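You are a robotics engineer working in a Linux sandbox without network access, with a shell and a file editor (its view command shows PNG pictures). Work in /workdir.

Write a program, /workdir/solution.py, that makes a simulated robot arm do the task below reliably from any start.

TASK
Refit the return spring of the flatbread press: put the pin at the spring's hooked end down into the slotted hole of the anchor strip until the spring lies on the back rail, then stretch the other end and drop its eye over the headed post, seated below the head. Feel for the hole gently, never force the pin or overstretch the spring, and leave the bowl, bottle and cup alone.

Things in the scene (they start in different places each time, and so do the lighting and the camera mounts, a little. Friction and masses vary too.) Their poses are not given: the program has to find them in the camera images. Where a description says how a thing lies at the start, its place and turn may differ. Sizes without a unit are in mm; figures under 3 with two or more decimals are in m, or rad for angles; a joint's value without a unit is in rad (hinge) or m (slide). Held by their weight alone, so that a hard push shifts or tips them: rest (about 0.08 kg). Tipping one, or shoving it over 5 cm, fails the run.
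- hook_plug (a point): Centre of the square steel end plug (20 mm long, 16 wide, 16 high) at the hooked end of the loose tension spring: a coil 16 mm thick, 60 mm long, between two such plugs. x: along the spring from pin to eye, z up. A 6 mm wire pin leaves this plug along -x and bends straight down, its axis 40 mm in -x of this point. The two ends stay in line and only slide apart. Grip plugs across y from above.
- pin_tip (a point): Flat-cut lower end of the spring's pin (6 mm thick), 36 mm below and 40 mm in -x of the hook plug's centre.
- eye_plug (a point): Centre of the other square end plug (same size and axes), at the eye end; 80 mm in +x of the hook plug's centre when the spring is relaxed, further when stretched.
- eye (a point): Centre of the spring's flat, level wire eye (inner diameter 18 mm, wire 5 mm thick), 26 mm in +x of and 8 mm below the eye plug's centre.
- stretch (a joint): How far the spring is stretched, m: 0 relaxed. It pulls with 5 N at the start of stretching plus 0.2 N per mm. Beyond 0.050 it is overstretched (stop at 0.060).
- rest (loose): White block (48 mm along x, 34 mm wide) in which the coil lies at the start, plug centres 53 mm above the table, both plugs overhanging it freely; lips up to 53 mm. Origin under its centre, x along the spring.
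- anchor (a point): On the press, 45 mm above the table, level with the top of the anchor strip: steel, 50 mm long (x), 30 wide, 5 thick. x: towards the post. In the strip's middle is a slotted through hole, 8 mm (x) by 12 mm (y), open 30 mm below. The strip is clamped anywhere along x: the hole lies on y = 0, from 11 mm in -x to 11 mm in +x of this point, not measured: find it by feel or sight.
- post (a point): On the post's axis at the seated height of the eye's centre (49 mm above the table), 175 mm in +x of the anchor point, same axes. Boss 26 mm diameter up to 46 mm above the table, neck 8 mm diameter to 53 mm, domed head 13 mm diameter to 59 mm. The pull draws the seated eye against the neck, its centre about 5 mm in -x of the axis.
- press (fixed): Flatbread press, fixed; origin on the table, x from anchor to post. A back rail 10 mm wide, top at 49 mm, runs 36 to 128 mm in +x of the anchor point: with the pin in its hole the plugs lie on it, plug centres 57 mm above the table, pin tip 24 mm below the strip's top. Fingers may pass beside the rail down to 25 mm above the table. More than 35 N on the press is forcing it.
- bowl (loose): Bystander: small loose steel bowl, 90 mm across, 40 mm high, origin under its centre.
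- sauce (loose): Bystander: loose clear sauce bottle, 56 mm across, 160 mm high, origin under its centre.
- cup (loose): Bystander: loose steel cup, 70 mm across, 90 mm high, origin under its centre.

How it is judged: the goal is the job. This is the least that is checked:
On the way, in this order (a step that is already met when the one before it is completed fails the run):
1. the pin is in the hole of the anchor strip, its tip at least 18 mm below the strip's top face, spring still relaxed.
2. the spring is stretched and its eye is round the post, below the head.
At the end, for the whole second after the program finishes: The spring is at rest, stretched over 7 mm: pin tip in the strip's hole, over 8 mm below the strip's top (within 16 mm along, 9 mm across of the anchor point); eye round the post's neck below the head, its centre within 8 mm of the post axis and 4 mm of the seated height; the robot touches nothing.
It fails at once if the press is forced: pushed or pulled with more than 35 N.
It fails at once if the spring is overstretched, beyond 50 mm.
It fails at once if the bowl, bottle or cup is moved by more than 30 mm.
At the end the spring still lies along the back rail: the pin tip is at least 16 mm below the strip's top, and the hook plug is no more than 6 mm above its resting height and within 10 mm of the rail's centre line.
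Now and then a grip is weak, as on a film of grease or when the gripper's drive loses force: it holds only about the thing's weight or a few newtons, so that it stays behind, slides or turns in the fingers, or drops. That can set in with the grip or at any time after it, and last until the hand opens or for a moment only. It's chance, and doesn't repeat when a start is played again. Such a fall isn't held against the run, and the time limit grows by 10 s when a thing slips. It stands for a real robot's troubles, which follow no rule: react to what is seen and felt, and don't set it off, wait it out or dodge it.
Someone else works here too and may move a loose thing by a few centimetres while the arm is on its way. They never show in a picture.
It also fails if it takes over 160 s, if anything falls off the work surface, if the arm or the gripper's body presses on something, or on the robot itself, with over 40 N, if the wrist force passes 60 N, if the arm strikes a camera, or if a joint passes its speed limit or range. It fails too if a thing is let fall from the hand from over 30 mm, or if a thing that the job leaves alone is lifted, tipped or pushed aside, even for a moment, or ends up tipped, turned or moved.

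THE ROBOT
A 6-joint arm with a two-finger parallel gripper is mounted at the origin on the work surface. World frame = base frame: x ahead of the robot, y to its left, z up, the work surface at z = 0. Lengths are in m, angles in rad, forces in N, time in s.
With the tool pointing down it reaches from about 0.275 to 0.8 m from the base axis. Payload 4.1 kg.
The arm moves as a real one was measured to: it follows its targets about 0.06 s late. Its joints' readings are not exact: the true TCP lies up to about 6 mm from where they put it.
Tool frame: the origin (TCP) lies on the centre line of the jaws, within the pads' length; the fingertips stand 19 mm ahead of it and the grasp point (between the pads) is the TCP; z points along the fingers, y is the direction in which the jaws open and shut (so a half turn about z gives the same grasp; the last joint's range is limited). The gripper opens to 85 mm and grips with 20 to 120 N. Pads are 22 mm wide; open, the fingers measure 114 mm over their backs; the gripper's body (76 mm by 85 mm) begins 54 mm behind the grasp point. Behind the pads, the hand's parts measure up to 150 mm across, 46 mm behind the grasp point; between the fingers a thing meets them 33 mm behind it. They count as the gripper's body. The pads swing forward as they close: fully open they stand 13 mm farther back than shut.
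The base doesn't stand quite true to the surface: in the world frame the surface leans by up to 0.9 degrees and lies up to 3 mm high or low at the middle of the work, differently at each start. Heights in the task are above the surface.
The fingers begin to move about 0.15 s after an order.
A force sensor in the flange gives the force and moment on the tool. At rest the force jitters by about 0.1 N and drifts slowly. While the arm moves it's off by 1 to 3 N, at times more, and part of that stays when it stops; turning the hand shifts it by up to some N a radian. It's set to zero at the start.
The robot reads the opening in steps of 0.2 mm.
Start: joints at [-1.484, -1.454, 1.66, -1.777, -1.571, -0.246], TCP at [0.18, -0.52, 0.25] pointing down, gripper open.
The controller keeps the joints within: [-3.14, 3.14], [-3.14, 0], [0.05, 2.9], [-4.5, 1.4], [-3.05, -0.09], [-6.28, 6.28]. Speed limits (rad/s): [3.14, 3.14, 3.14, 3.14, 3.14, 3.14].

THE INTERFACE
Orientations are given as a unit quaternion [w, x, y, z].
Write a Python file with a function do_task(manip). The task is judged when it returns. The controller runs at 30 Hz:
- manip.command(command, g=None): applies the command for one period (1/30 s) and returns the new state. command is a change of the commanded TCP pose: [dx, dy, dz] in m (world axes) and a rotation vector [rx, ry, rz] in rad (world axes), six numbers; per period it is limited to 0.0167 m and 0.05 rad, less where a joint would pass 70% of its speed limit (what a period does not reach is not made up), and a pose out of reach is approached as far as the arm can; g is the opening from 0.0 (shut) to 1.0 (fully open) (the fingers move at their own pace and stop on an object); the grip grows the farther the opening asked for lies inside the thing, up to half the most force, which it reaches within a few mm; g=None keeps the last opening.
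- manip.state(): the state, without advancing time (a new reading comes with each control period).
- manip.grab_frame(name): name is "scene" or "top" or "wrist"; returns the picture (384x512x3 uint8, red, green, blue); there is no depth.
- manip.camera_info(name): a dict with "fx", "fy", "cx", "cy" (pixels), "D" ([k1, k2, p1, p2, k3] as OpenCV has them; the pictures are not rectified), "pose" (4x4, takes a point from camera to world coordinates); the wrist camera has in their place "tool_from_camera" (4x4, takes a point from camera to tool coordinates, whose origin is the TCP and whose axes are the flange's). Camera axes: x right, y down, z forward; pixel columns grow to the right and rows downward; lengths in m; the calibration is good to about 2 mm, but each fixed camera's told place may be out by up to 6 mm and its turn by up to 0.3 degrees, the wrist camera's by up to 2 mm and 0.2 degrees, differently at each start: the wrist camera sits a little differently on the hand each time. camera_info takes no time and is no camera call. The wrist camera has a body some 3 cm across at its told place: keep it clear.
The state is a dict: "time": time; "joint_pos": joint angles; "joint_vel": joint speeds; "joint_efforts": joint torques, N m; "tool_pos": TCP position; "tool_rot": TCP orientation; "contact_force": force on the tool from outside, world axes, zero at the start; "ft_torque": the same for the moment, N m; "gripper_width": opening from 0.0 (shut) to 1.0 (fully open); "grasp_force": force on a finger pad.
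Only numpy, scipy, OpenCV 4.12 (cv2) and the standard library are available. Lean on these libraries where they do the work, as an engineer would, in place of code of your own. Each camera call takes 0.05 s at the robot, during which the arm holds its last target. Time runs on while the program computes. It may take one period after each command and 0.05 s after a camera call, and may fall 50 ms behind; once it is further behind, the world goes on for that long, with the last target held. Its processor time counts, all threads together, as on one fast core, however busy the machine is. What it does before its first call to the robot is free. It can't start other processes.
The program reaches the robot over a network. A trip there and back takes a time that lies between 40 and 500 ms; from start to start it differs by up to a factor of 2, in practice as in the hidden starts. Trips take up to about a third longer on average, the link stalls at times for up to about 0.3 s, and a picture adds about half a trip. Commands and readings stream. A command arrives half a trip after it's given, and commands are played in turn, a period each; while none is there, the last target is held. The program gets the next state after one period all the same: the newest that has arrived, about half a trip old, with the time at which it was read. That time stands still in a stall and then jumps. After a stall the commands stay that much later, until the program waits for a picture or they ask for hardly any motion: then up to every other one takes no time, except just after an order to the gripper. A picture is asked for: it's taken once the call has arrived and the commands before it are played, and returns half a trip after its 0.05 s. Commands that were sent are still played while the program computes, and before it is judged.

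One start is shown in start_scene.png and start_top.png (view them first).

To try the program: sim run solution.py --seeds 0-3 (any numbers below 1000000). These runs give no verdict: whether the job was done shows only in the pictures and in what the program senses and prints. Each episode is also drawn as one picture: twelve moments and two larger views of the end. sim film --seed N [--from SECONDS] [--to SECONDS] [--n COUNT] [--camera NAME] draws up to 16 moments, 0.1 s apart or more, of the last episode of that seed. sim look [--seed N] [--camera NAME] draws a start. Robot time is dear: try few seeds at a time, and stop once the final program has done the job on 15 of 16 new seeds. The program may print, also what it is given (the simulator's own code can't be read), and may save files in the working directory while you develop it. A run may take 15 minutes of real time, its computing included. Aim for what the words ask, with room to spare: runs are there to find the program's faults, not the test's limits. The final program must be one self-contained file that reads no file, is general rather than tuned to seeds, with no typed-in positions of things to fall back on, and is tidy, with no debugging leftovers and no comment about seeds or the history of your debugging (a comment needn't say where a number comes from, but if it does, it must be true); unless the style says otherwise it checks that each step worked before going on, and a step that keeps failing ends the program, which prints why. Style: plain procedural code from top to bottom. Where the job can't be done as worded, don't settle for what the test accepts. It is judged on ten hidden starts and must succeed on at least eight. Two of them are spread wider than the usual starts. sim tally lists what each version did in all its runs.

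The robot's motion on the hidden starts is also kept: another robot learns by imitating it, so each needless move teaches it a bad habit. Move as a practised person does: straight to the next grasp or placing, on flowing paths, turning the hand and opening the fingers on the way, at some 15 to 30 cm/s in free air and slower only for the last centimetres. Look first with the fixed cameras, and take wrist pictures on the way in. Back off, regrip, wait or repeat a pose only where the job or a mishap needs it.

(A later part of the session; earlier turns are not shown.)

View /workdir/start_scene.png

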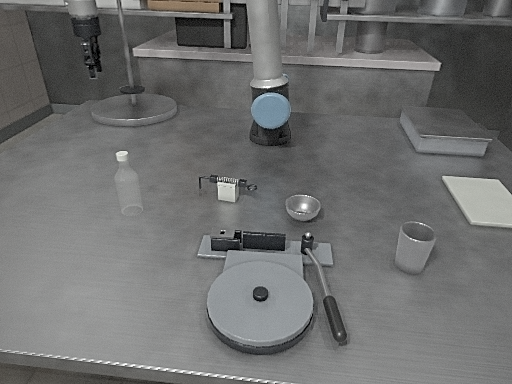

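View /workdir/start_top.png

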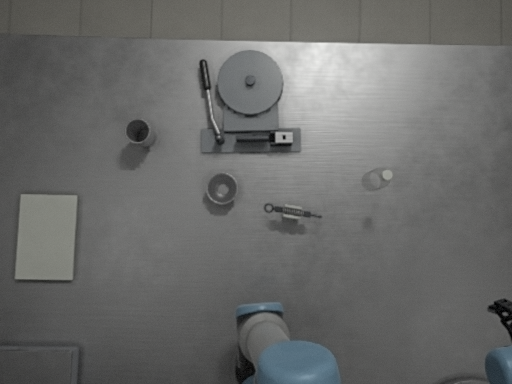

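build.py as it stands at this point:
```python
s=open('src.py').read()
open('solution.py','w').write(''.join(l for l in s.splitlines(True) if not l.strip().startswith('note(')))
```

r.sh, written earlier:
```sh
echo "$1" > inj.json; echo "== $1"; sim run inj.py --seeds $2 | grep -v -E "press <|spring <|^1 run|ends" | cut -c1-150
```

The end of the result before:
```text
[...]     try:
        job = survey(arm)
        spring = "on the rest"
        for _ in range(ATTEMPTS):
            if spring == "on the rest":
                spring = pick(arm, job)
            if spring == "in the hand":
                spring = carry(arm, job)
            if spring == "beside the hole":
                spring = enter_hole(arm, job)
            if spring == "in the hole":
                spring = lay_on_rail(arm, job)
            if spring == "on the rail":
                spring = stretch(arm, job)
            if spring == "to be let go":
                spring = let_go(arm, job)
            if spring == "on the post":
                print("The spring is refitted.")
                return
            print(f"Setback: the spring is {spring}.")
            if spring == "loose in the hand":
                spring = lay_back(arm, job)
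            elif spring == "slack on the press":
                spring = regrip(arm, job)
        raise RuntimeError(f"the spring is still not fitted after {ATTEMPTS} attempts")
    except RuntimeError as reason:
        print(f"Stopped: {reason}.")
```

```bash
cd /workdir && python build.py && cat solution.py
```

```bash
cd /workdir && sh r.sh '{}' 29 2>&1 | tail -40; cat r.sh
```

```text
"""Refit the return spring of the flatbread press.

The spring is taken by its eye plug, with the wrist camera over its hook plug, and that one grip does
the whole job: pin into the hole, spring down onto the rail, stretch, eye over the post.
Things are found by matching the outlines of their known shapes to the edges in the pictures.
Poses are 4x4 matrices and lengths are in m, except in the tables of shapes, which are in mm.
"""
import cv2
import numpy as np
from scipy.interpolate import BPoly, PchipInterpolator
from scipy.optimize import least_squares
from scipy.spatial.transform import Rotation, Slerp

MM = 0.001
X, Y, Z = np.eye(3)


# ---------------------------------------------------------------- geometry

def frame(position, rotation=Rotation.identity()):
    T = np.eye(4)
    T[:3, :3], T[:3, 3] = rotation.as_matrix(), position
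    return T


def turn(axis, angle):
    return Rotation.from_rotvec(axis * angle)


def swing(point, axis, angle):
    """A turn about an axis through the given point."""
    return frame(point, turn(axis, angle)) @ frame(-point)


def apply(T, points):
    return points @ T[:3, :3].T + T[:3, 3]


def unit(v):
    return v / (np.linalg.norm(v, axis=-1, keepdims=True) + 1e-12)


def yaw_of(T):
    return np.arctan2(T[1, 0], T[0, 0])


def pitch_of(T):
    """How steeply the x axis rises: for the spring, how far its pin end droops."""
    return np.arcsin(T[2, 0])


def upright(T, pitch=0.0):
    """T's place and heading, with no roll and the given pitch."""
    return frame(T[:3, 3], turn(Z, yaw_of(T)) * turn(Y, -pitch))


def ease(u, start=0.0, end=1.0):
    u = np.clip((u - start) / (end - start), 0, 1)
    return u * u * (3 - 2 * u)


# ---------------------------------------------------------------- the things and the robot

# A shape is a list of parts (kind, geometry, shade, slides). Shade is +1 for a part darker than what
# lies round it and -1 for a lighter one. A part that slides moves along x with the strip's offset.
# A screen has no outline of its own but hides what is behind it.
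SPRING = [  # origin at the eye plug's centre
    ("box", ((-10, -8, -8), (10, 8, 8)), 1, 0),
    ("ring", ((26, 0, -8), 11.5, 2.5), 1, 0),
    ("box", ((-90, -8, -8), (-70, 8, 8)), 1, 0),
    ("rod", ((-120, 0, 0), (-90, 0, 0), 3), 1, 0),
    ("rod", ((-120, 0, 0), (-120, 0, -36), 3), 1, 0),
    ("ball", ((-120, 0, 0), 3), 1, 0),
    ("screen", ((-70, -7, -7), (-10, 7, 7)), 0, 0),
]
REST = [  # its two lips, in the frame of a spring that lies in it
    ("face", ((-64, 9, 0), (-16, 17, 0)), -1, 0),
    ("face", ((-64, -17, 0), (-16, -9, 0)), -1, 0),
]
STRIP = [  # origin on the table under the anchor point, as for all parts of the press
    ("face", ((-25, -15, 45), (25, 15, 45)), -1, 1),
    ("face", ((-4.3, -6.3, 45), (4.3, 6.3, 45)), 1, 1),
]
STRIP_EDGES = [  # from close by, the strip's lit side and the hole's chamfer would falsify the other edges
    ("edge", ((-25, -14, 45), (-25, 14, 45), -X), -1, 1),
    ("edge", ((25, -14, 45), (25, 14, 45), X), -1, 1),
    ("edge", ((-24, -15, 45), (24, -15, 45), -Y), -1, 1),
]
RAIL_AND_KNOB = [
    ("box", ((36, -5, 10), (128, 5, 49)), 1, 0),
    ("drum", ((85, -164, 37), 13, 11), 1, 0),
]
PRESS_FROM_ABOVE = STRIP + RAIL_AND_KNOB + [
    ("drum", ((175, 0, 46), 13, 0), 1, 0),
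    ("drum", ((175, 0, 55), 6, 0), -1, 0),
]
PRESS_FROM_FRONT = RAIL_AND_KNOB + [
    ("box", ((-31, -18, 10), (31, -12, 40)), 1, 0),
    ("rod", ((175, 0, 10), (175, 0, 46), 13), 1, 0),
    ("screen", ((5, -100, 0), (165, -22, 20)), 0, 0),
]
PRESS_FOOTPRINT = [(-70, 15, 40), (250, 15, 40), (250, -270, 40), (-70, -270, 40)]
PRESS_ENDS = [(-31, 14, 17.5, 40), (31, 14.5, 17.5, 40), (36, -4, 4, 49)]   # of support and rail: x, y from, y to, z

PIN_TIP = np.array([-0.120, 0, -0.036])   # in the spring's frame
EYE = np.array([0.026, 0, -0.008])
COIL = np.array([-0.040, 0, 0])
COIL_TURNS = 12
REST_HEIGHT = 0.053                       # of the plug centres
POST = 0.175                              # x of the post on the press
PIN_DEPTH = 0.024                         # of the tip below the strip's top when the spring lies on the rail
DIP = 0.004                               # of the tip while feeling for the hole

PERIOD = 1 / 30
OPEN = 0.45                               # finger opening for taking or leaving a plug
HELD = frame([0.0, -0.0009, 0.008], turn(Y, np.pi))   # the spring in the hand's frame
HAND_ERROR = frame(np.zeros(3), Rotation.from_rotvec(np.radians([0.4, 0.1, 0.7])))   # camera and hand against the readings
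ARM_STIFFNESS = 9000                      # N/m, along the spring
TOUCH_STIFFNESS = 3600                    # N/m, of the held spring's hook plug on the rail
ATTEMPTS = 6


# ---------------------------------------------------------------- seeing

def project(view, points):
    p = apply(np.linalg.inv(view["pose"]), points)
    u = p[..., :2] / np.maximum(p[..., 2:], 0.01)
    u = u * (1 + view["D"][0] * np.sum(u * u, axis=-1, keepdims=True))
    return u * [view["fx"], view["fy"]] + [view["cx"], view["cy"]]


def sample(image, pixels):
    return cv2.remap(image, pixels.astype(np.float32), None, cv2.INTER_LINEAR, borderMode=cv2.BORDER_REPLICATE)


def in_picture(view, pixels, margin):
    return np.all((pixels > margin) & (pixels < np.array(view["grey"].shape[::-1]) - 1 - margin), axis=-1)


def make_view(image, info, hand=None, opening=0.0):
    """A grey picture with its camera. Its screens are boxes (world to box, low, high) that block the sight."""
    view = dict(info, grey=cv2.cvtColor(image, cv2.COLOR_RGB2GRAY).astype(np.float32), screens=[])
    if hand is not None:
        view["pose"] = hand @ info["tool_from_camera"]
        inner = opening * 42.5 - 1.5
        for side in (1, -1):
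            pad = (-13, side * inner, -40), (13, side * (inner + 20), 21)
            links = (-21, side * inner, -60), (21, side * 75, -12)
            view["screens"] += [(np.linalg.inv(hand), np.minimum(*box), np.maximum(*box)) for box in (pad, links)]
    return view


def hidden(points, eye, low, high):
    """Which points the box (low, high) hides from the eye."""
    ray = eye - points + 1e-9
    a, b = (np.array(low) - points) / ray, (np.array(high) - points) / ray
    enter, leave = np.minimum(a, b).max(axis=1), np.maximum(a, b).min(axis=1)
    return (leave > np.maximum(enter, 0)) & (enter < 1)


def part_outline(kind, geometry, eye, step):
    """Pieces (points, tangents, outward directions) of one part's outline as seen from the eye, in mm."""
    def line(a, b, outward=Z):
        n = max(int(np.linalg.norm(b - a) / step), 1)
        return a + np.outer((np.arange(n) + 0.5) / n, b - a), np.tile(unit(b - a), (n, 1)), np.tile(outward, (n, 1))

    def circle(radius):
        angle = np.linspace(0, 2 * np.pi, max(int(2 * np.pi * radius / step), 8), endpoint=False)
        return np.outer(np.cos(angle), X) + np.outer(np.sin(angle), Y)

    def flanks(axis, tangent, radius):
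        side = unit(np.cross(tangent, eye - axis))
        return [(axis + s * radius * side, tangent, s * side) for s in (1, -1)]

    first, second = np.array(geometry[0], float), np.array(geometry[1], float)
    pieces = []
    if kind in ("box", "face"):
        for i, j in ((1, 2), (0, 2), (0, 1))[:2 if kind == "face" else 3]:
            for high_i, high_j in ((0, 1), (1, 1), (0, 0), (1, 0))[:2 if kind == "face" else 4]:
                a, b = first.copy(), second.copy()
                a[i] = b[i] = geometry[high_i][i]
                a[j] = b[j] = geometry[high_j][j]
                face_i, face_j = np.eye(3)[i] * (2 * high_i - 1), np.eye(3)[j] * (2 * high_j - 1)
                if kind == "face":
                    pieces.append(line(a, b, face_i))
                elif ((eye - a) @ face_i > 0) != ((eye - a) @ face_j > 0):
                    pieces.append(line(a, b, face_i + face_j))
    elif kind == "edge":
        pieces = [line(first, second, geometry[2])]
    elif kind == "rod":
        pieces = flanks(*line(first, second)[:2], geometry[2])
    elif kind == "ring":
        radial = circle(second)
        pieces = flanks(first + second * radial, np.cross(Z, radial), geometry[2])
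    elif kind == "ball":   # only its free side, at the bend of the wire
        sight = unit(eye - first)
        across = unit(np.cross(sight, X))
        radial = circle(2 * second) @ np.array([across, np.cross(sight, across), sight])
        radial = radial[(radial[:, 0] < -0.3) & (radial[:, 2] > -0.3)]
        pieces = [(first + second * radial, np.cross(sight, radial), radial)]
    elif kind == "drum":
        radial = circle(second)
        far = radial @ (eye - first) < second
        pieces = [(first + second * radial + np.outer(far, geometry[2] * Z), np.cross(Z, radial), radial)]
    return pieces


def outline(shape, T, offset, view, step):
    """The shape's visible outline: points in its own frame, which of them slide, and the
    directions in the picture in which the brightness should rise across them."""
    camera = view["pose"][:3, 3]
    eye, slid = apply(np.linalg.inv(T), camera) / MM, offset / MM * X
    rows = np.vstack([np.c_[points, tangent, outward * shade, np.tile([slides, index], (len(points), 1))]
                      for index, (kind, geometry, shade, slides) in enumerate(shape)
                      for points, tangent, outward in part_outline(kind, geometry, eye - slides * slid, step)])
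    points, tangent, rise, slides, part = rows[:, :3], rows[:, 3:6], rows[:, 6:9], rows[:, 9], rows[:, 10]
    placed = points + np.outer(slides, slid)
    world = apply(T, placed * MM)
    pixels = project(view, world)
    seen = in_picture(view, pixels, 4)
    for index, (kind, geometry, _, _) in enumerate(shape):
        if kind in ("box", "screen"):
            seen &= ~hidden(placed, eye, *geometry) | (part == index)
    for to_box, low, high in view["screens"]:
        seen &= ~hidden(apply(to_box, world) / MM, apply(to_box, camera) / MM, low, high)
    along, across = (project(view, world + 1e-4 * v @ T[:3, :3].T) - pixels for v in (tangent, rise))
    normal = unit(along[:, ::-1] * [1, -1])
    normal *= np.sign(np.sum(normal * across, axis=1, keepdims=True))
    return points[seen] * MM, slides[seen], normal[seen]


def edge_field(grey):
    """Brightness gradients, with all clear edges scaled to about the same length."""
    smooth = cv2.GaussianBlur(np.log(grey + 12), (0, 0), 1.0)
    field = np.dstack([cv2.Sobel(smooth, cv2.CV_32F, 1, 0), cv2.Sobel(smooth, cv2.CV_32F, 0, 1)]) / 8
    return field / np.sqrt(np.sum(field ** 2, axis=2, keepdims=True) + 0.07 ** 2)


def doubled(vectors):
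    """The vectors with their angles doubled, which makes opposite ones equal."""
    x, y = vectors[..., 0], vectors[..., 1]
    return np.stack([x * x - y * y, 2 * x * y], axis=-1) / (np.hypot(x, y)[..., None] + 1e-9)


def turned(T, span, step, about=np.zeros(3), offset=0.0):
    """Guesses for search: T turned either way about the upright through one of its points, in degrees."""
    return [(swing(apply(T, about), Z, angle) @ T, offset) for angle in np.radians(np.arange(-span, span + 0.01, step))]


def search(shape, view, guesses, reach, cell, shaded=True):
    """Shift the outline of each guess (pose, offset) by up to reach in x and y over a level map of the
    picture. Unless shaded, it doesn't matter which side of an edge is the darker.
    Returns the best score (at most 1), with its pose and offset."""
    camera = view["pose"][:3, 3]
    best, stencils, height = (0.0, *guesses[0]), [], None
    for T, offset in guesses:
        points, slides, normal = outline(shape, T, offset, view, cell / MM)
        if len(points) < 20:
            continue
        world = apply(T, points + np.outer(slides * offset, X))
        height = height or np.median(world[:, 2])
        flat = camera + (world - camera) * (height - camera[2]) / (world[:, 2:] - camera[2])
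        jacobian = np.stack([project(view, flat + 1e-4 * axis) - project(view, flat) for axis in (X, Y)], axis=1)
        stencils.append((T, offset, np.rint(flat[:, :2] / cell).astype(int), unit(np.einsum("nij,nj->ni", jacobian, normal))))
    if not stencils:
        return best
    steps = np.rint(np.ones(2) * reach / cell).astype(int)
    cells = np.vstack([stencil[2] for stencil in stencils])
    low, high = cells.min(axis=0) - steps, cells.max(axis=0) + steps + 1
    x, y = np.meshgrid(np.arange(low[0], high[0]) * cell, np.arange(low[1], high[1]) * cell)
    pixels = project(view, np.dstack([x, y, np.full_like(x, height)]))
    field = edge_field(sample(view["grey"], pixels)) * in_picture(view, pixels, 1)[..., None]
    field = field if shaded else doubled(field)
    for T, offset, cells, rise in stencils:
        first, last = cells.min(axis=0), cells.max(axis=0) + 1
        template = np.zeros((*(last - first)[::-1], 2), np.float32)
        np.add.at(template, tuple((cells - first).T[::-1]), (rise if shaded else doubled(rise)) / len(rise))
        (x0, y0), (x1, y1) = first - steps - low, last + steps - low
        _, score, _, spot = cv2.minMaxLoc(cv2.matchTemplate(field[y0:y1, x0:x1], template, cv2.TM_CCORR))
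        if score > best[0]:
            best = score, frame(np.r_[(spot - steps) * cell, 0]) @ T, offset
    return best


def fit(shape, view, T, leeway, ranges, offset=0.0, offset_leeway=0.0, shaded=True):
    """Pull the shape's outline onto the edges in the picture. leeway says how far T may be off in its own
    frame (x, y, z in mm; roll, pitch, yaw in degrees), ranges how many pixels each pass looks to either side.
    Returns the share of the outline that lies on an edge, the pose and the offset."""
    scale = np.r_[np.array(leeway[:3]) * MM, np.radians(leeway[3:]), offset_leeway]
    smooth = cv2.GaussianBlur(view["grey"], (0, 0), 0.7)

    def posed(q):
        change = q * scale
        return T @ frame(change[:3], Rotation.from_rotvec(change[3:6])), offset + change[6]

    def drawn(q):
        pose, slid = posed(q)
        return project(view, apply(pose, points + np.outer(slides * slid, X)))

    def misses(q):
        return np.sum((drawn(q) - edges) * normal, axis=1)

    q = np.zeros(7)
    for reach in ranges:
        points, slides, normal = outline(shape, *posed(q), view, 1.5)
        if len(points) < 20:
            return 0.0, T, offset
        steps = np.arange(-reach - 1, reach + 1.01, 0.25)
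        profile = sample(smooth, drawn(q)[:, None] + steps[:, None] * normal[:, None])
        rise = (profile[:, 4:] - profile[:, :-4]) / (profile.mean(axis=1, keepdims=True) + 12)
        rise, steps = rise if shaded else np.abs(rise), steps[2:-2]
        peak = np.argmax(rise[:, 1:-1] * np.exp(-0.5 * (steps[1:-1] / reach) ** 2), axis=1) + 1
        strength = rise[np.arange(len(peak)), peak]
        bump = np.clip(rise - 0.5 * strength[:, None], 0, None) * (np.abs(steps - steps[peak, None]) <= 1) + 1e-9
        edges = drawn(q) + (bump @ steps / bump.sum(axis=1))[:, None] * normal
        weights = np.clip(strength / 0.12, 0, 1)
< truncated lines 317-478 >
...ax(0.009 ** 2 - gap ** 2, 0))) / 0.157)
    return pitch, PIN_DEPTH + pitch * lever


# ---------------------------------------------------------------- the steps; each returns where the spring is

def survey(arm):
    """Find the press and the spring with the fixed cameras."""
    top, scene = look(arm, "top"), look(arm, "scene")
    ahead, table = frame([0.55, 0, 0], turn(Z, np.pi / 2)), (0.25, 0.4)
    score, strip, _ = search(STRIP, top, turned(ahead, 60, 6), table, 0.003)
    if score < 0.55:
        raise RuntimeError("the anchor strip is not to be seen")
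    strip = fit(STRIP, top, strip, (5, 5, 0, 0, 0, 3), [2, 1])[1]

    # Shadows mislead from above, so the heading is taken from the front.
    front = search(PRESS_FROM_FRONT, scene, turned(strip, 10, 2), 0.03, 0.002)[1]
    front = fit(PRESS_FROM_FRONT, scene, front, (5, 5, 3, 0.2, 0.2, 3), [3, 2, 1])[1]
    strip = frame(strip[:3, 3], turn(Z, yaw_of(front)))
    guesses = [(strip @ frame(-offset * X), offset) for offset in np.arange(-12, 13, 2) * MM]
    _, press, offset = search(PRESS_FROM_ABOVE, top, guesses, 0.002, 0.002)
    _, press, offset = fit(PRESS_FROM_ABOVE, top, press, (10, 5, 0, 0, 0, 0.2), [1.5, 1, 1], offset, 0.01)
    second = fit(PRESS_FROM_FRONT + STRIP[1:], scene, front, (5, 5, 3, 0.2, 0.2, 3), [1.5, 1, 1], offset, 0.01)[2]
    press, offset = press @ frame((offset - second) / 2 * X), (offset + second) / 2

    # Rail and handle look much like the spring, so the press is blurred out.
    corners = project(top, apply(press, np.array(PRESS_FOOTPRINT) * MM)).astype(np.int32)
    mask = cv2.GaussianBlur(cv2.fillPoly(np.zeros_like(top["grey"]), [corners], 1), (0, 0), 2)
    top["grey"] += mask * (cv2.blur(top["grey"], (25, 25)) - top["grey"])
    score, spring, _ = search(SPRING + REST, top, turned(frame(REST_HEIGHT * Z) @ ahead, 100, 4), table, 0.0025)
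    if score < 0.3:
        raise RuntimeError("the spring is not to be seen")
    return {"press": press, "offset": offset, "rest": spring, "handled": False}


def pick(arm, job):
    """Look at the spring from just above, since the rest may have been moved, and take it."""
    # A spring that has been handled before may lie anywhere along its rest, and tilted.
    shape, pitches, tilt = (SPRING, (0, 0.14, -0.14), 4) if job["handled"] else (SPRING + REST, (0,), 0.3)
    height, misses = 0.075, 0
    while misses < 3:
        goal = job["rest"] @ frame([-0.03, 0, height]) @ np.linalg.inv(HELD)
        start, end = arm["pose"][:3, 3], goal[:3, 3]
        via = [end + min(0.12, 0.4 * np.linalg.norm((end - start)[:2])) * Z]
        if start[2] < 0.11:
            via.insert(0, start + 0.06 * Z)
        glide(arm, goal, 0.29, via=via, turning=(0.1, 1), ramp=0.7, opening=OPEN)
        view = look(arm, "wrist")
        guesses = [guess for pitch in pitches for guess in turned(upright(job["rest"], pitch), 28, 4, about=COIL)]
        score, spring, _ = search(shape, view, guesses, 0.07, 0.002)
        share, spring, _ = fit(SPRING, view, spring, (4, 4, 5, 0.3, tilt, 2), [6, 3, 1.5])
        if score < 0.3 or share < 0.52:
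            height, misses = height + 0.04, misses + 1
            continue
        moved = np.linalg.norm(apply(spring, COIL) - apply(job["rest"], COIL))
        job["rest"] = upright(spring)
        if moved > 0.025 and misses < 2:   # seen only askew: look again from over it
            height, misses = 0.075, misses + 1
            continue
        if not job["handled"]:
            job["press"][2, 3] = spring[2, 3] - REST_HEIGHT
        job["held"], job["handled"] = HELD, True
        pitch = pitch_of(spring) if abs(pitch_of(spring)) > 0.05 else 0.0
        return "in the hand" if take(arm, upright(spring, pitch)) else "on the rest"
    raise RuntimeError("the spring is not lying on its rest, and it can't be taken from anywhere else")


def carry(arm, job):
    """Bring the spring beside the strip, where one picture shows both its hook plug and the hole."""
    press, offset = job["press"], job["offset"]
    goal = press @ frame([offset + 0.064, 0.042, 0.099]) @ np.linalg.inv(job["held"])
    start, end = arm["pose"][:3, 3], goal[:3, 3]
    lifted = start + max(end[2] + 0.025 - start[2], 0) * Z
    # Drawing away lengthwise first keeps the pin from sweeping what stands beside it.
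    drawn = lifted + 0.005 * Z + press[:3, 0] * np.clip(0.8 * (end - start) @ press[:3, 0], 0, 0.12)
    if not glide(arm, goal, 0.25, via=[lifted, drawn, end + 0.02 * Z], turning=(0.35, 1), ramp=0.6,
                 alarm=lambda: not grip_firm(arm)):
        return "loose in the hand"
    view = look(arm, "wrist")
    spring = spring_in_hand(view, arm["pose"], job["held"])
    if spring is None or not grip_firm(arm) or abs(pitch_of(spring)) > 0.06:
        return "loose in the hand"
    job["held"] = np.linalg.inv(arm["pose"]) @ spring

    view["screens"].append((np.linalg.inv(spring), (-125, -9, -9), (10, 9, 9)))
    score, found, _ = search(STRIP, view, turned(press, 2, 2, offset=offset), 0.025, 0.001)
    share, found, _ = fit(STRIP_EDGES, view, found, (3, 3, 4, 0.2, 0.2, 2), [7, 3, 1.5], offset)
    if score < 0.5 or share < 0.6:
        raise RuntimeError("the anchor strip is not to be seen from the wrist")
    shift = anchor_shift(view, found)
    job["press"] = found @ frame([shift, 0, -0.001])   # the bright strip looks a little nearer than it is
    job["offset"] = offset - shift
    hold(arm, 2)
    job["tare"] = felt(arm)
    return "beside the hole"


def enter_hole(arm, job):
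    """Dip the pin's tip into the hole. If it meets the strip instead, slide it along until it drops in."""
    pitch = laying(job)[0]
    goal = hooked(job, pitch, DIP)
    above = goal[:3, 3] + 0.018 * Z
    if not glide(arm, goal, 0.10, via=[above, above, goal[:3, 3] + 0.012 * Z], turning=(0, 0.7), ramp=0.7,
                 alarm=lambda: not grip_firm(arm) or np.linalg.norm(load(arm, job)) > 8):
        return "loose in the hand"
    for along in (0.0, 0.0016, -0.0016, 0.0032, -0.0032):
        if along:
            glide(arm, hooked(job, pitch, DIP, along), 0.008, ramp=0.3)
        settle(arm)
        if not grip_firm(arm):
            return "loose in the hand"
        if load(arm, job)[2] < 1.3:
            along += np.clip(load(arm, job)[0] / 5000, -0.0015, 0.0015)   # off the wall, if the pin leans on it
            job["press"], job["depth"] = job["press"] @ frame(along * X), DIP
            return "in the hole"
    return "in the hand"


def lay_on_rail(arm, job):
    """Lower the pin, creeping over the last millimetres, until the rail is felt; that fixes the press's height."""
    pitch, contact = laying(job)
    creep = min(0.0017 / (arm["trip"] + 0.12), 0.008)
    speed = 0.0
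    while load(arm, job)[2] < 2.0 and job["depth"] < contact + 0.006 and grip_firm(arm):
        braking = np.sqrt(creep ** 2 + 0.16 * max(contact - 0.002 - job["depth"], 0))
        speed = min(speed + 0.2 * PERIOD, 0.045, braking)
        job["depth"] += speed * PERIOD
        send(arm, hooked(job, pitch, job["depth"]))
    push = load(arm, job)[2]
    behind = recent(arm, "tool_pos")[:, 2].mean() - arm["pose"][2, 3]
    lower = job["depth"] - behind - push / TOUCH_STIFFNESS - contact
    if push < 2.0:
        return "to be let go" if job["depth"] > 0.012 else "loose in the hand"
    if lower < -0.006:
        return "in the hand"
    job["press"], job["depth"] = job["press"] @ frame(-lower * Z), job["depth"] - lower
    return "on the rail"


def stretch(arm, job):
    """Raise the eye, draw it over the post, feel that it clears the head and lower it round the neck."""
    # Pitches that put the eye above the post's head, round the head's tip and round the neck.
    high, feeling, seated = np.array([0.0175, 0.0085, -0.0006]) / (POST - job["offset"])
    target = POST

    def drawn(pitch, x):
        eye = apply(np.linalg.inv(job["press"]) @ hooked(job, pitch) @ job["held"], EYE)
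        reach = (x - eye[0]) / np.cos(pitch)
        return reach + (5 + 200 * reach) / ARM_STIFFNESS

    def over(u):
        first = laying(job)[0]
        pitch = first + (high - first) * ease(u, 0, 0.45) + (feeling - high) * ease(u, 0.72, 1)
        depth = job["depth"] + (PIN_DEPTH - job["depth"]) * ease(u, 0, 0.3)
        return hooked(job, pitch, depth, drawn(pitch, target) * ease(u, 0.25, 0.8))

    def lowered(pitch, x):
        return hooked(job, pitch, PIN_DEPTH - 0.5 * MM * ease(pitch, feeling, seated), drawn(pitch, x))

    def bump():
        """The force on the hand beyond the spring's pull, and that pull."""
        pull = 4.6 + 200 * drawn(feeling, target)
        return load(arm, job) + pull * np.array([1, 0, 0.12]), pull

    def sound():
        return grip_firm(arm) and np.linalg.norm(load(arm, job)[:2]) < 22

    tries = 4 if follow(arm, over, 0.07, alarm=lambda: not sound()) else 0
    for _ in range(tries):
        settle(arm)
        force, pull = bump()
        if not sound() or (force[0] > 0.3 * pull and force[2] < 3):   # the plug has slid in the fingers
            break
        if force[2] < 3:
            pitch = seated
            follow(arm, lambda u: lowered(feeling + (seated - feeling) * u, target), 0.03, ramp=0.4)
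            settle(arm)
            while bump()[0][2] < 2 and pitch > -0.03 and grip_firm(arm):
                pitch -= 0.006 / (arm["trip"] + 0.12) * PERIOD
                send(arm, lowered(pitch, target))
            force = bump()[0]
            if np.linalg.norm(force[:2]) < 7 or force[2] < 2:   # not wedged on the head
                glide(arm, lowered(pitch + 0.005, target - 0.004), 0.02, ramp=0.3)
                return "to be let go"
        # The eye has met the head, which pushes it the way it has to go.
        step = 0.002 * (unit(force[:2]) if np.linalg.norm(force[:2]) > 1.5 else X[:2])
        target = np.clip(target + step[0], POST - 0.006, POST + 0.006)
        job["press"] = job["press"] @ swing(job["offset"] * X, Z, step[1] / POST)
        glide(arm, lowered(feeling, target), 0.03, via=[arm["pose"][:3, 3] + 0.012 * Z])

    # It hasn't worked. If the plug is still in the hand, ease the spring back rather than let it snap.
    settle(arm)
    if plug_in_hand(arm):
        if tries and load(arm, job)[0] > -2:   # no pull at all: the pin isn't in its hole
            return "loose in the hand"
        goal = hooked(job, laying(job)[0])
        glide(arm, goal, 0.05, via=[arm["pose"][:3, 3] + 0.014 * Z, goal[:3, 3] + 0.016 * Z])
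    return "to be let go"


def let_go(arm, job):
    """Open the hand, rise and see whether the spring stays stretched by itself."""
    hold(arm, 10, OPEN)
    goal = job["press"] @ frame([0.115, 0, 0.135]) @ np.linalg.inv(HELD)
    glide(arm, goal, 0.18, via=[arm["pose"][:3, 3] + 0.05 * Z])
    job["view"] = look(arm, "wrist")
    seen, wanted = coil_stretch(job["view"], job["press"], job["offset"]), POST - 0.152 - job["offset"]
    return "on the post" if seen is not None and abs(seen - wanted) < 0.006 else "slack on the press"


def regrip(arm, job):
    """Take the eye plug of a spring that has slipped from the fingers with its pin in the hole."""
    guesses = [guess for pitch in (0, 0.09, -0.09)
               for guess in turned(hooked(job, pitch) @ job["held"], 24, 1.5, about=PIN_TIP)]
    score, spring, _ = search(SPRING, job["view"], guesses, 0.004, 0.001, shaded=False)
    share, spring, _ = fit(SPRING, job["view"], spring, (3, 3, 1, 2, 1, 2), [3, 2, 1.5], shaded=False)
    if score < 0.36 or share < 0.45:
        raise RuntimeError("the spring has slipped and is not lying on the press where it can be taken again")
    job["held"] = HELD
    if not take(arm, upright(spring, pitch_of(spring))):
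        return "to be let go"
    job["depth"] = PIN_DEPTH - 0.004
    glide(arm, hooked(job, laying(job)[0], job["depth"]), 0.04, via=[arm["pose"][:3, 3] + 0.006 * Z])
    settle(arm)
    return "in the hole"


def lay_back(arm, job):
    """Lift a spring that may have turned in the fingers and, if it has, lay it back in the rest to be taken afresh."""
    settle(arm)
    if not plug_in_hand(arm):
        return "on the rest"
    hover = job["rest"] @ frame(0.135 * Z) @ np.linalg.inv(HELD)
    lifted = np.r_[arm["pose"][:2, 3], hover[2, 3]]
    glide(arm, frame(lifted, turn(Z, yaw_of(arm["pose"])) * turn(X, np.pi)), 0.14, ramp=0.7)
    spring = spring_in_hand(look(arm, "wrist"), arm["pose"], HELD)
    droop = np.pi / 2 if spring is None else pitch_of(spring)
    if not plug_in_hand(arm):
        return "on the rest"
    if abs(droop) < 0.05 and grip_firm(arm):
        job["held"] = HELD
        return "in the hand"

    glide(arm, hover, 0.15, ramp=0.8)
    view = look(arm, "wrist")
    score, rest, _ = search(REST, view, turned(job["rest"], 28, 4, about=COIL), 0.05, 0.0015)
    if score > 0.5:
        job["rest"] = upright(fit(REST, view, rest, (3, 3, 0, 0, 0, 3), [4, 2, 1.5])[1])

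    # The pin's tip stands on the table beyond the rest while the hand swings down about it, which turns
    # the spring back. The last of the droop, which the table can't take out, is made up by tilting the hand.
    # The swing ends a little high and short, to keep the fingertips off the rest's lips.
    def arc(u):
        angle = (1 - u) * np.radians(85) + u * np.arcsin((REST_HEIGHT + 0.005) / 0.126)
        place = [0.126 * np.cos(angle) - 0.101, 0, 0.126 * np.sin(angle) - REST_HEIGHT]
        return job["rest"] @ frame(place, turn(Y, min(droop, 0.35) * ease(u, 0.65, 1))) @ np.linalg.inv(HELD)

    glide(arm, arc(0), 0.12, via=[arc(0)[:3, 3] + 0.07 * Z], ramp=0.7)
    free = felt(arm)
    follow(arm, arc, 0.07, ramp=1.0, alarm=lambda: np.linalg.norm(felt(arm) - free) > 22)
    hold(arm, 10, OPEN)
    return "on the rest"


def do_task(manip):
    cv2.setNumThreads(1)
    arm = {"manip": manip, "states": [manip.state()], "pose": read_pose(manip.state()), "trip": 0.6}
    try:
        job = survey(arm)
        spring = "on the rest"
        for _ in range(ATTEMPTS):
            if spring == "on the rest":
                spring = pick(arm, job)
            if spring == "in the hand":
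                spring = carry(arm, job)
            if spring == "beside the hole":
                spring = enter_hole(arm, job)
            if spring == "in the hole":
                spring = lay_on_rail(arm, job)
            if spring == "on the rail":
                spring = stretch(arm, job)
            if spring == "to be let go":
                spring = let_go(arm, job)
            if spring == "on the post":
                print("The spring is refitted.")
                return
            print(f"Setback: the spring is {spring}.")
            if spring == "loose in the hand":
                spring = lay_back(arm, job)
            elif spring == "slack on the press":
                spring = regrip(arm, job)
        raise RuntimeError(f"the spring is still not fitted after {ATTEMPTS} attempts")
    except RuntimeError as reason:
        print(f"Stopped: {reason}.")
```

```text
== {}
seed 29: ran (24.02 s, 0.85 s of it while the program computed)
  peaks (forces smoothed over 0.04 s; joint_speed as a share of its limit): {'wrist_N': 14.22, 'joint_speed': 0.34}
  printed:
    6.2 A <(530.32 81.94 52.75)|(-0.09 0.09 70.68)> 0.501 0.776
    10.3 in hand <(0.05 -0.22 -0.06)|(-0.03 0.10 0.10)> 0.736
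    12.6 touch 0 (0.28 0.03 -0.13) 0.0545
    15.6 rail 2.41 (0.17 0.65 2.11) 1.94
    17.5 post (0.21 -0.20 -0.58) 12.4
    18.9 down (0.20 -0.07 -0.00)
    19.9 boss (0.09 0.64 2.64) -2.47
    22.5 D 30 30.9
    The spring is refitted.
    run_410838
seed 29 drawn, picture: /workdir/pics/film_59_29.png
echo "$1" > inj.json; echo "== $1"; sim run inj.py --seeds $2 | grep -v -E "press <|spring <|^1 run|ends" | cut -c1-150
```

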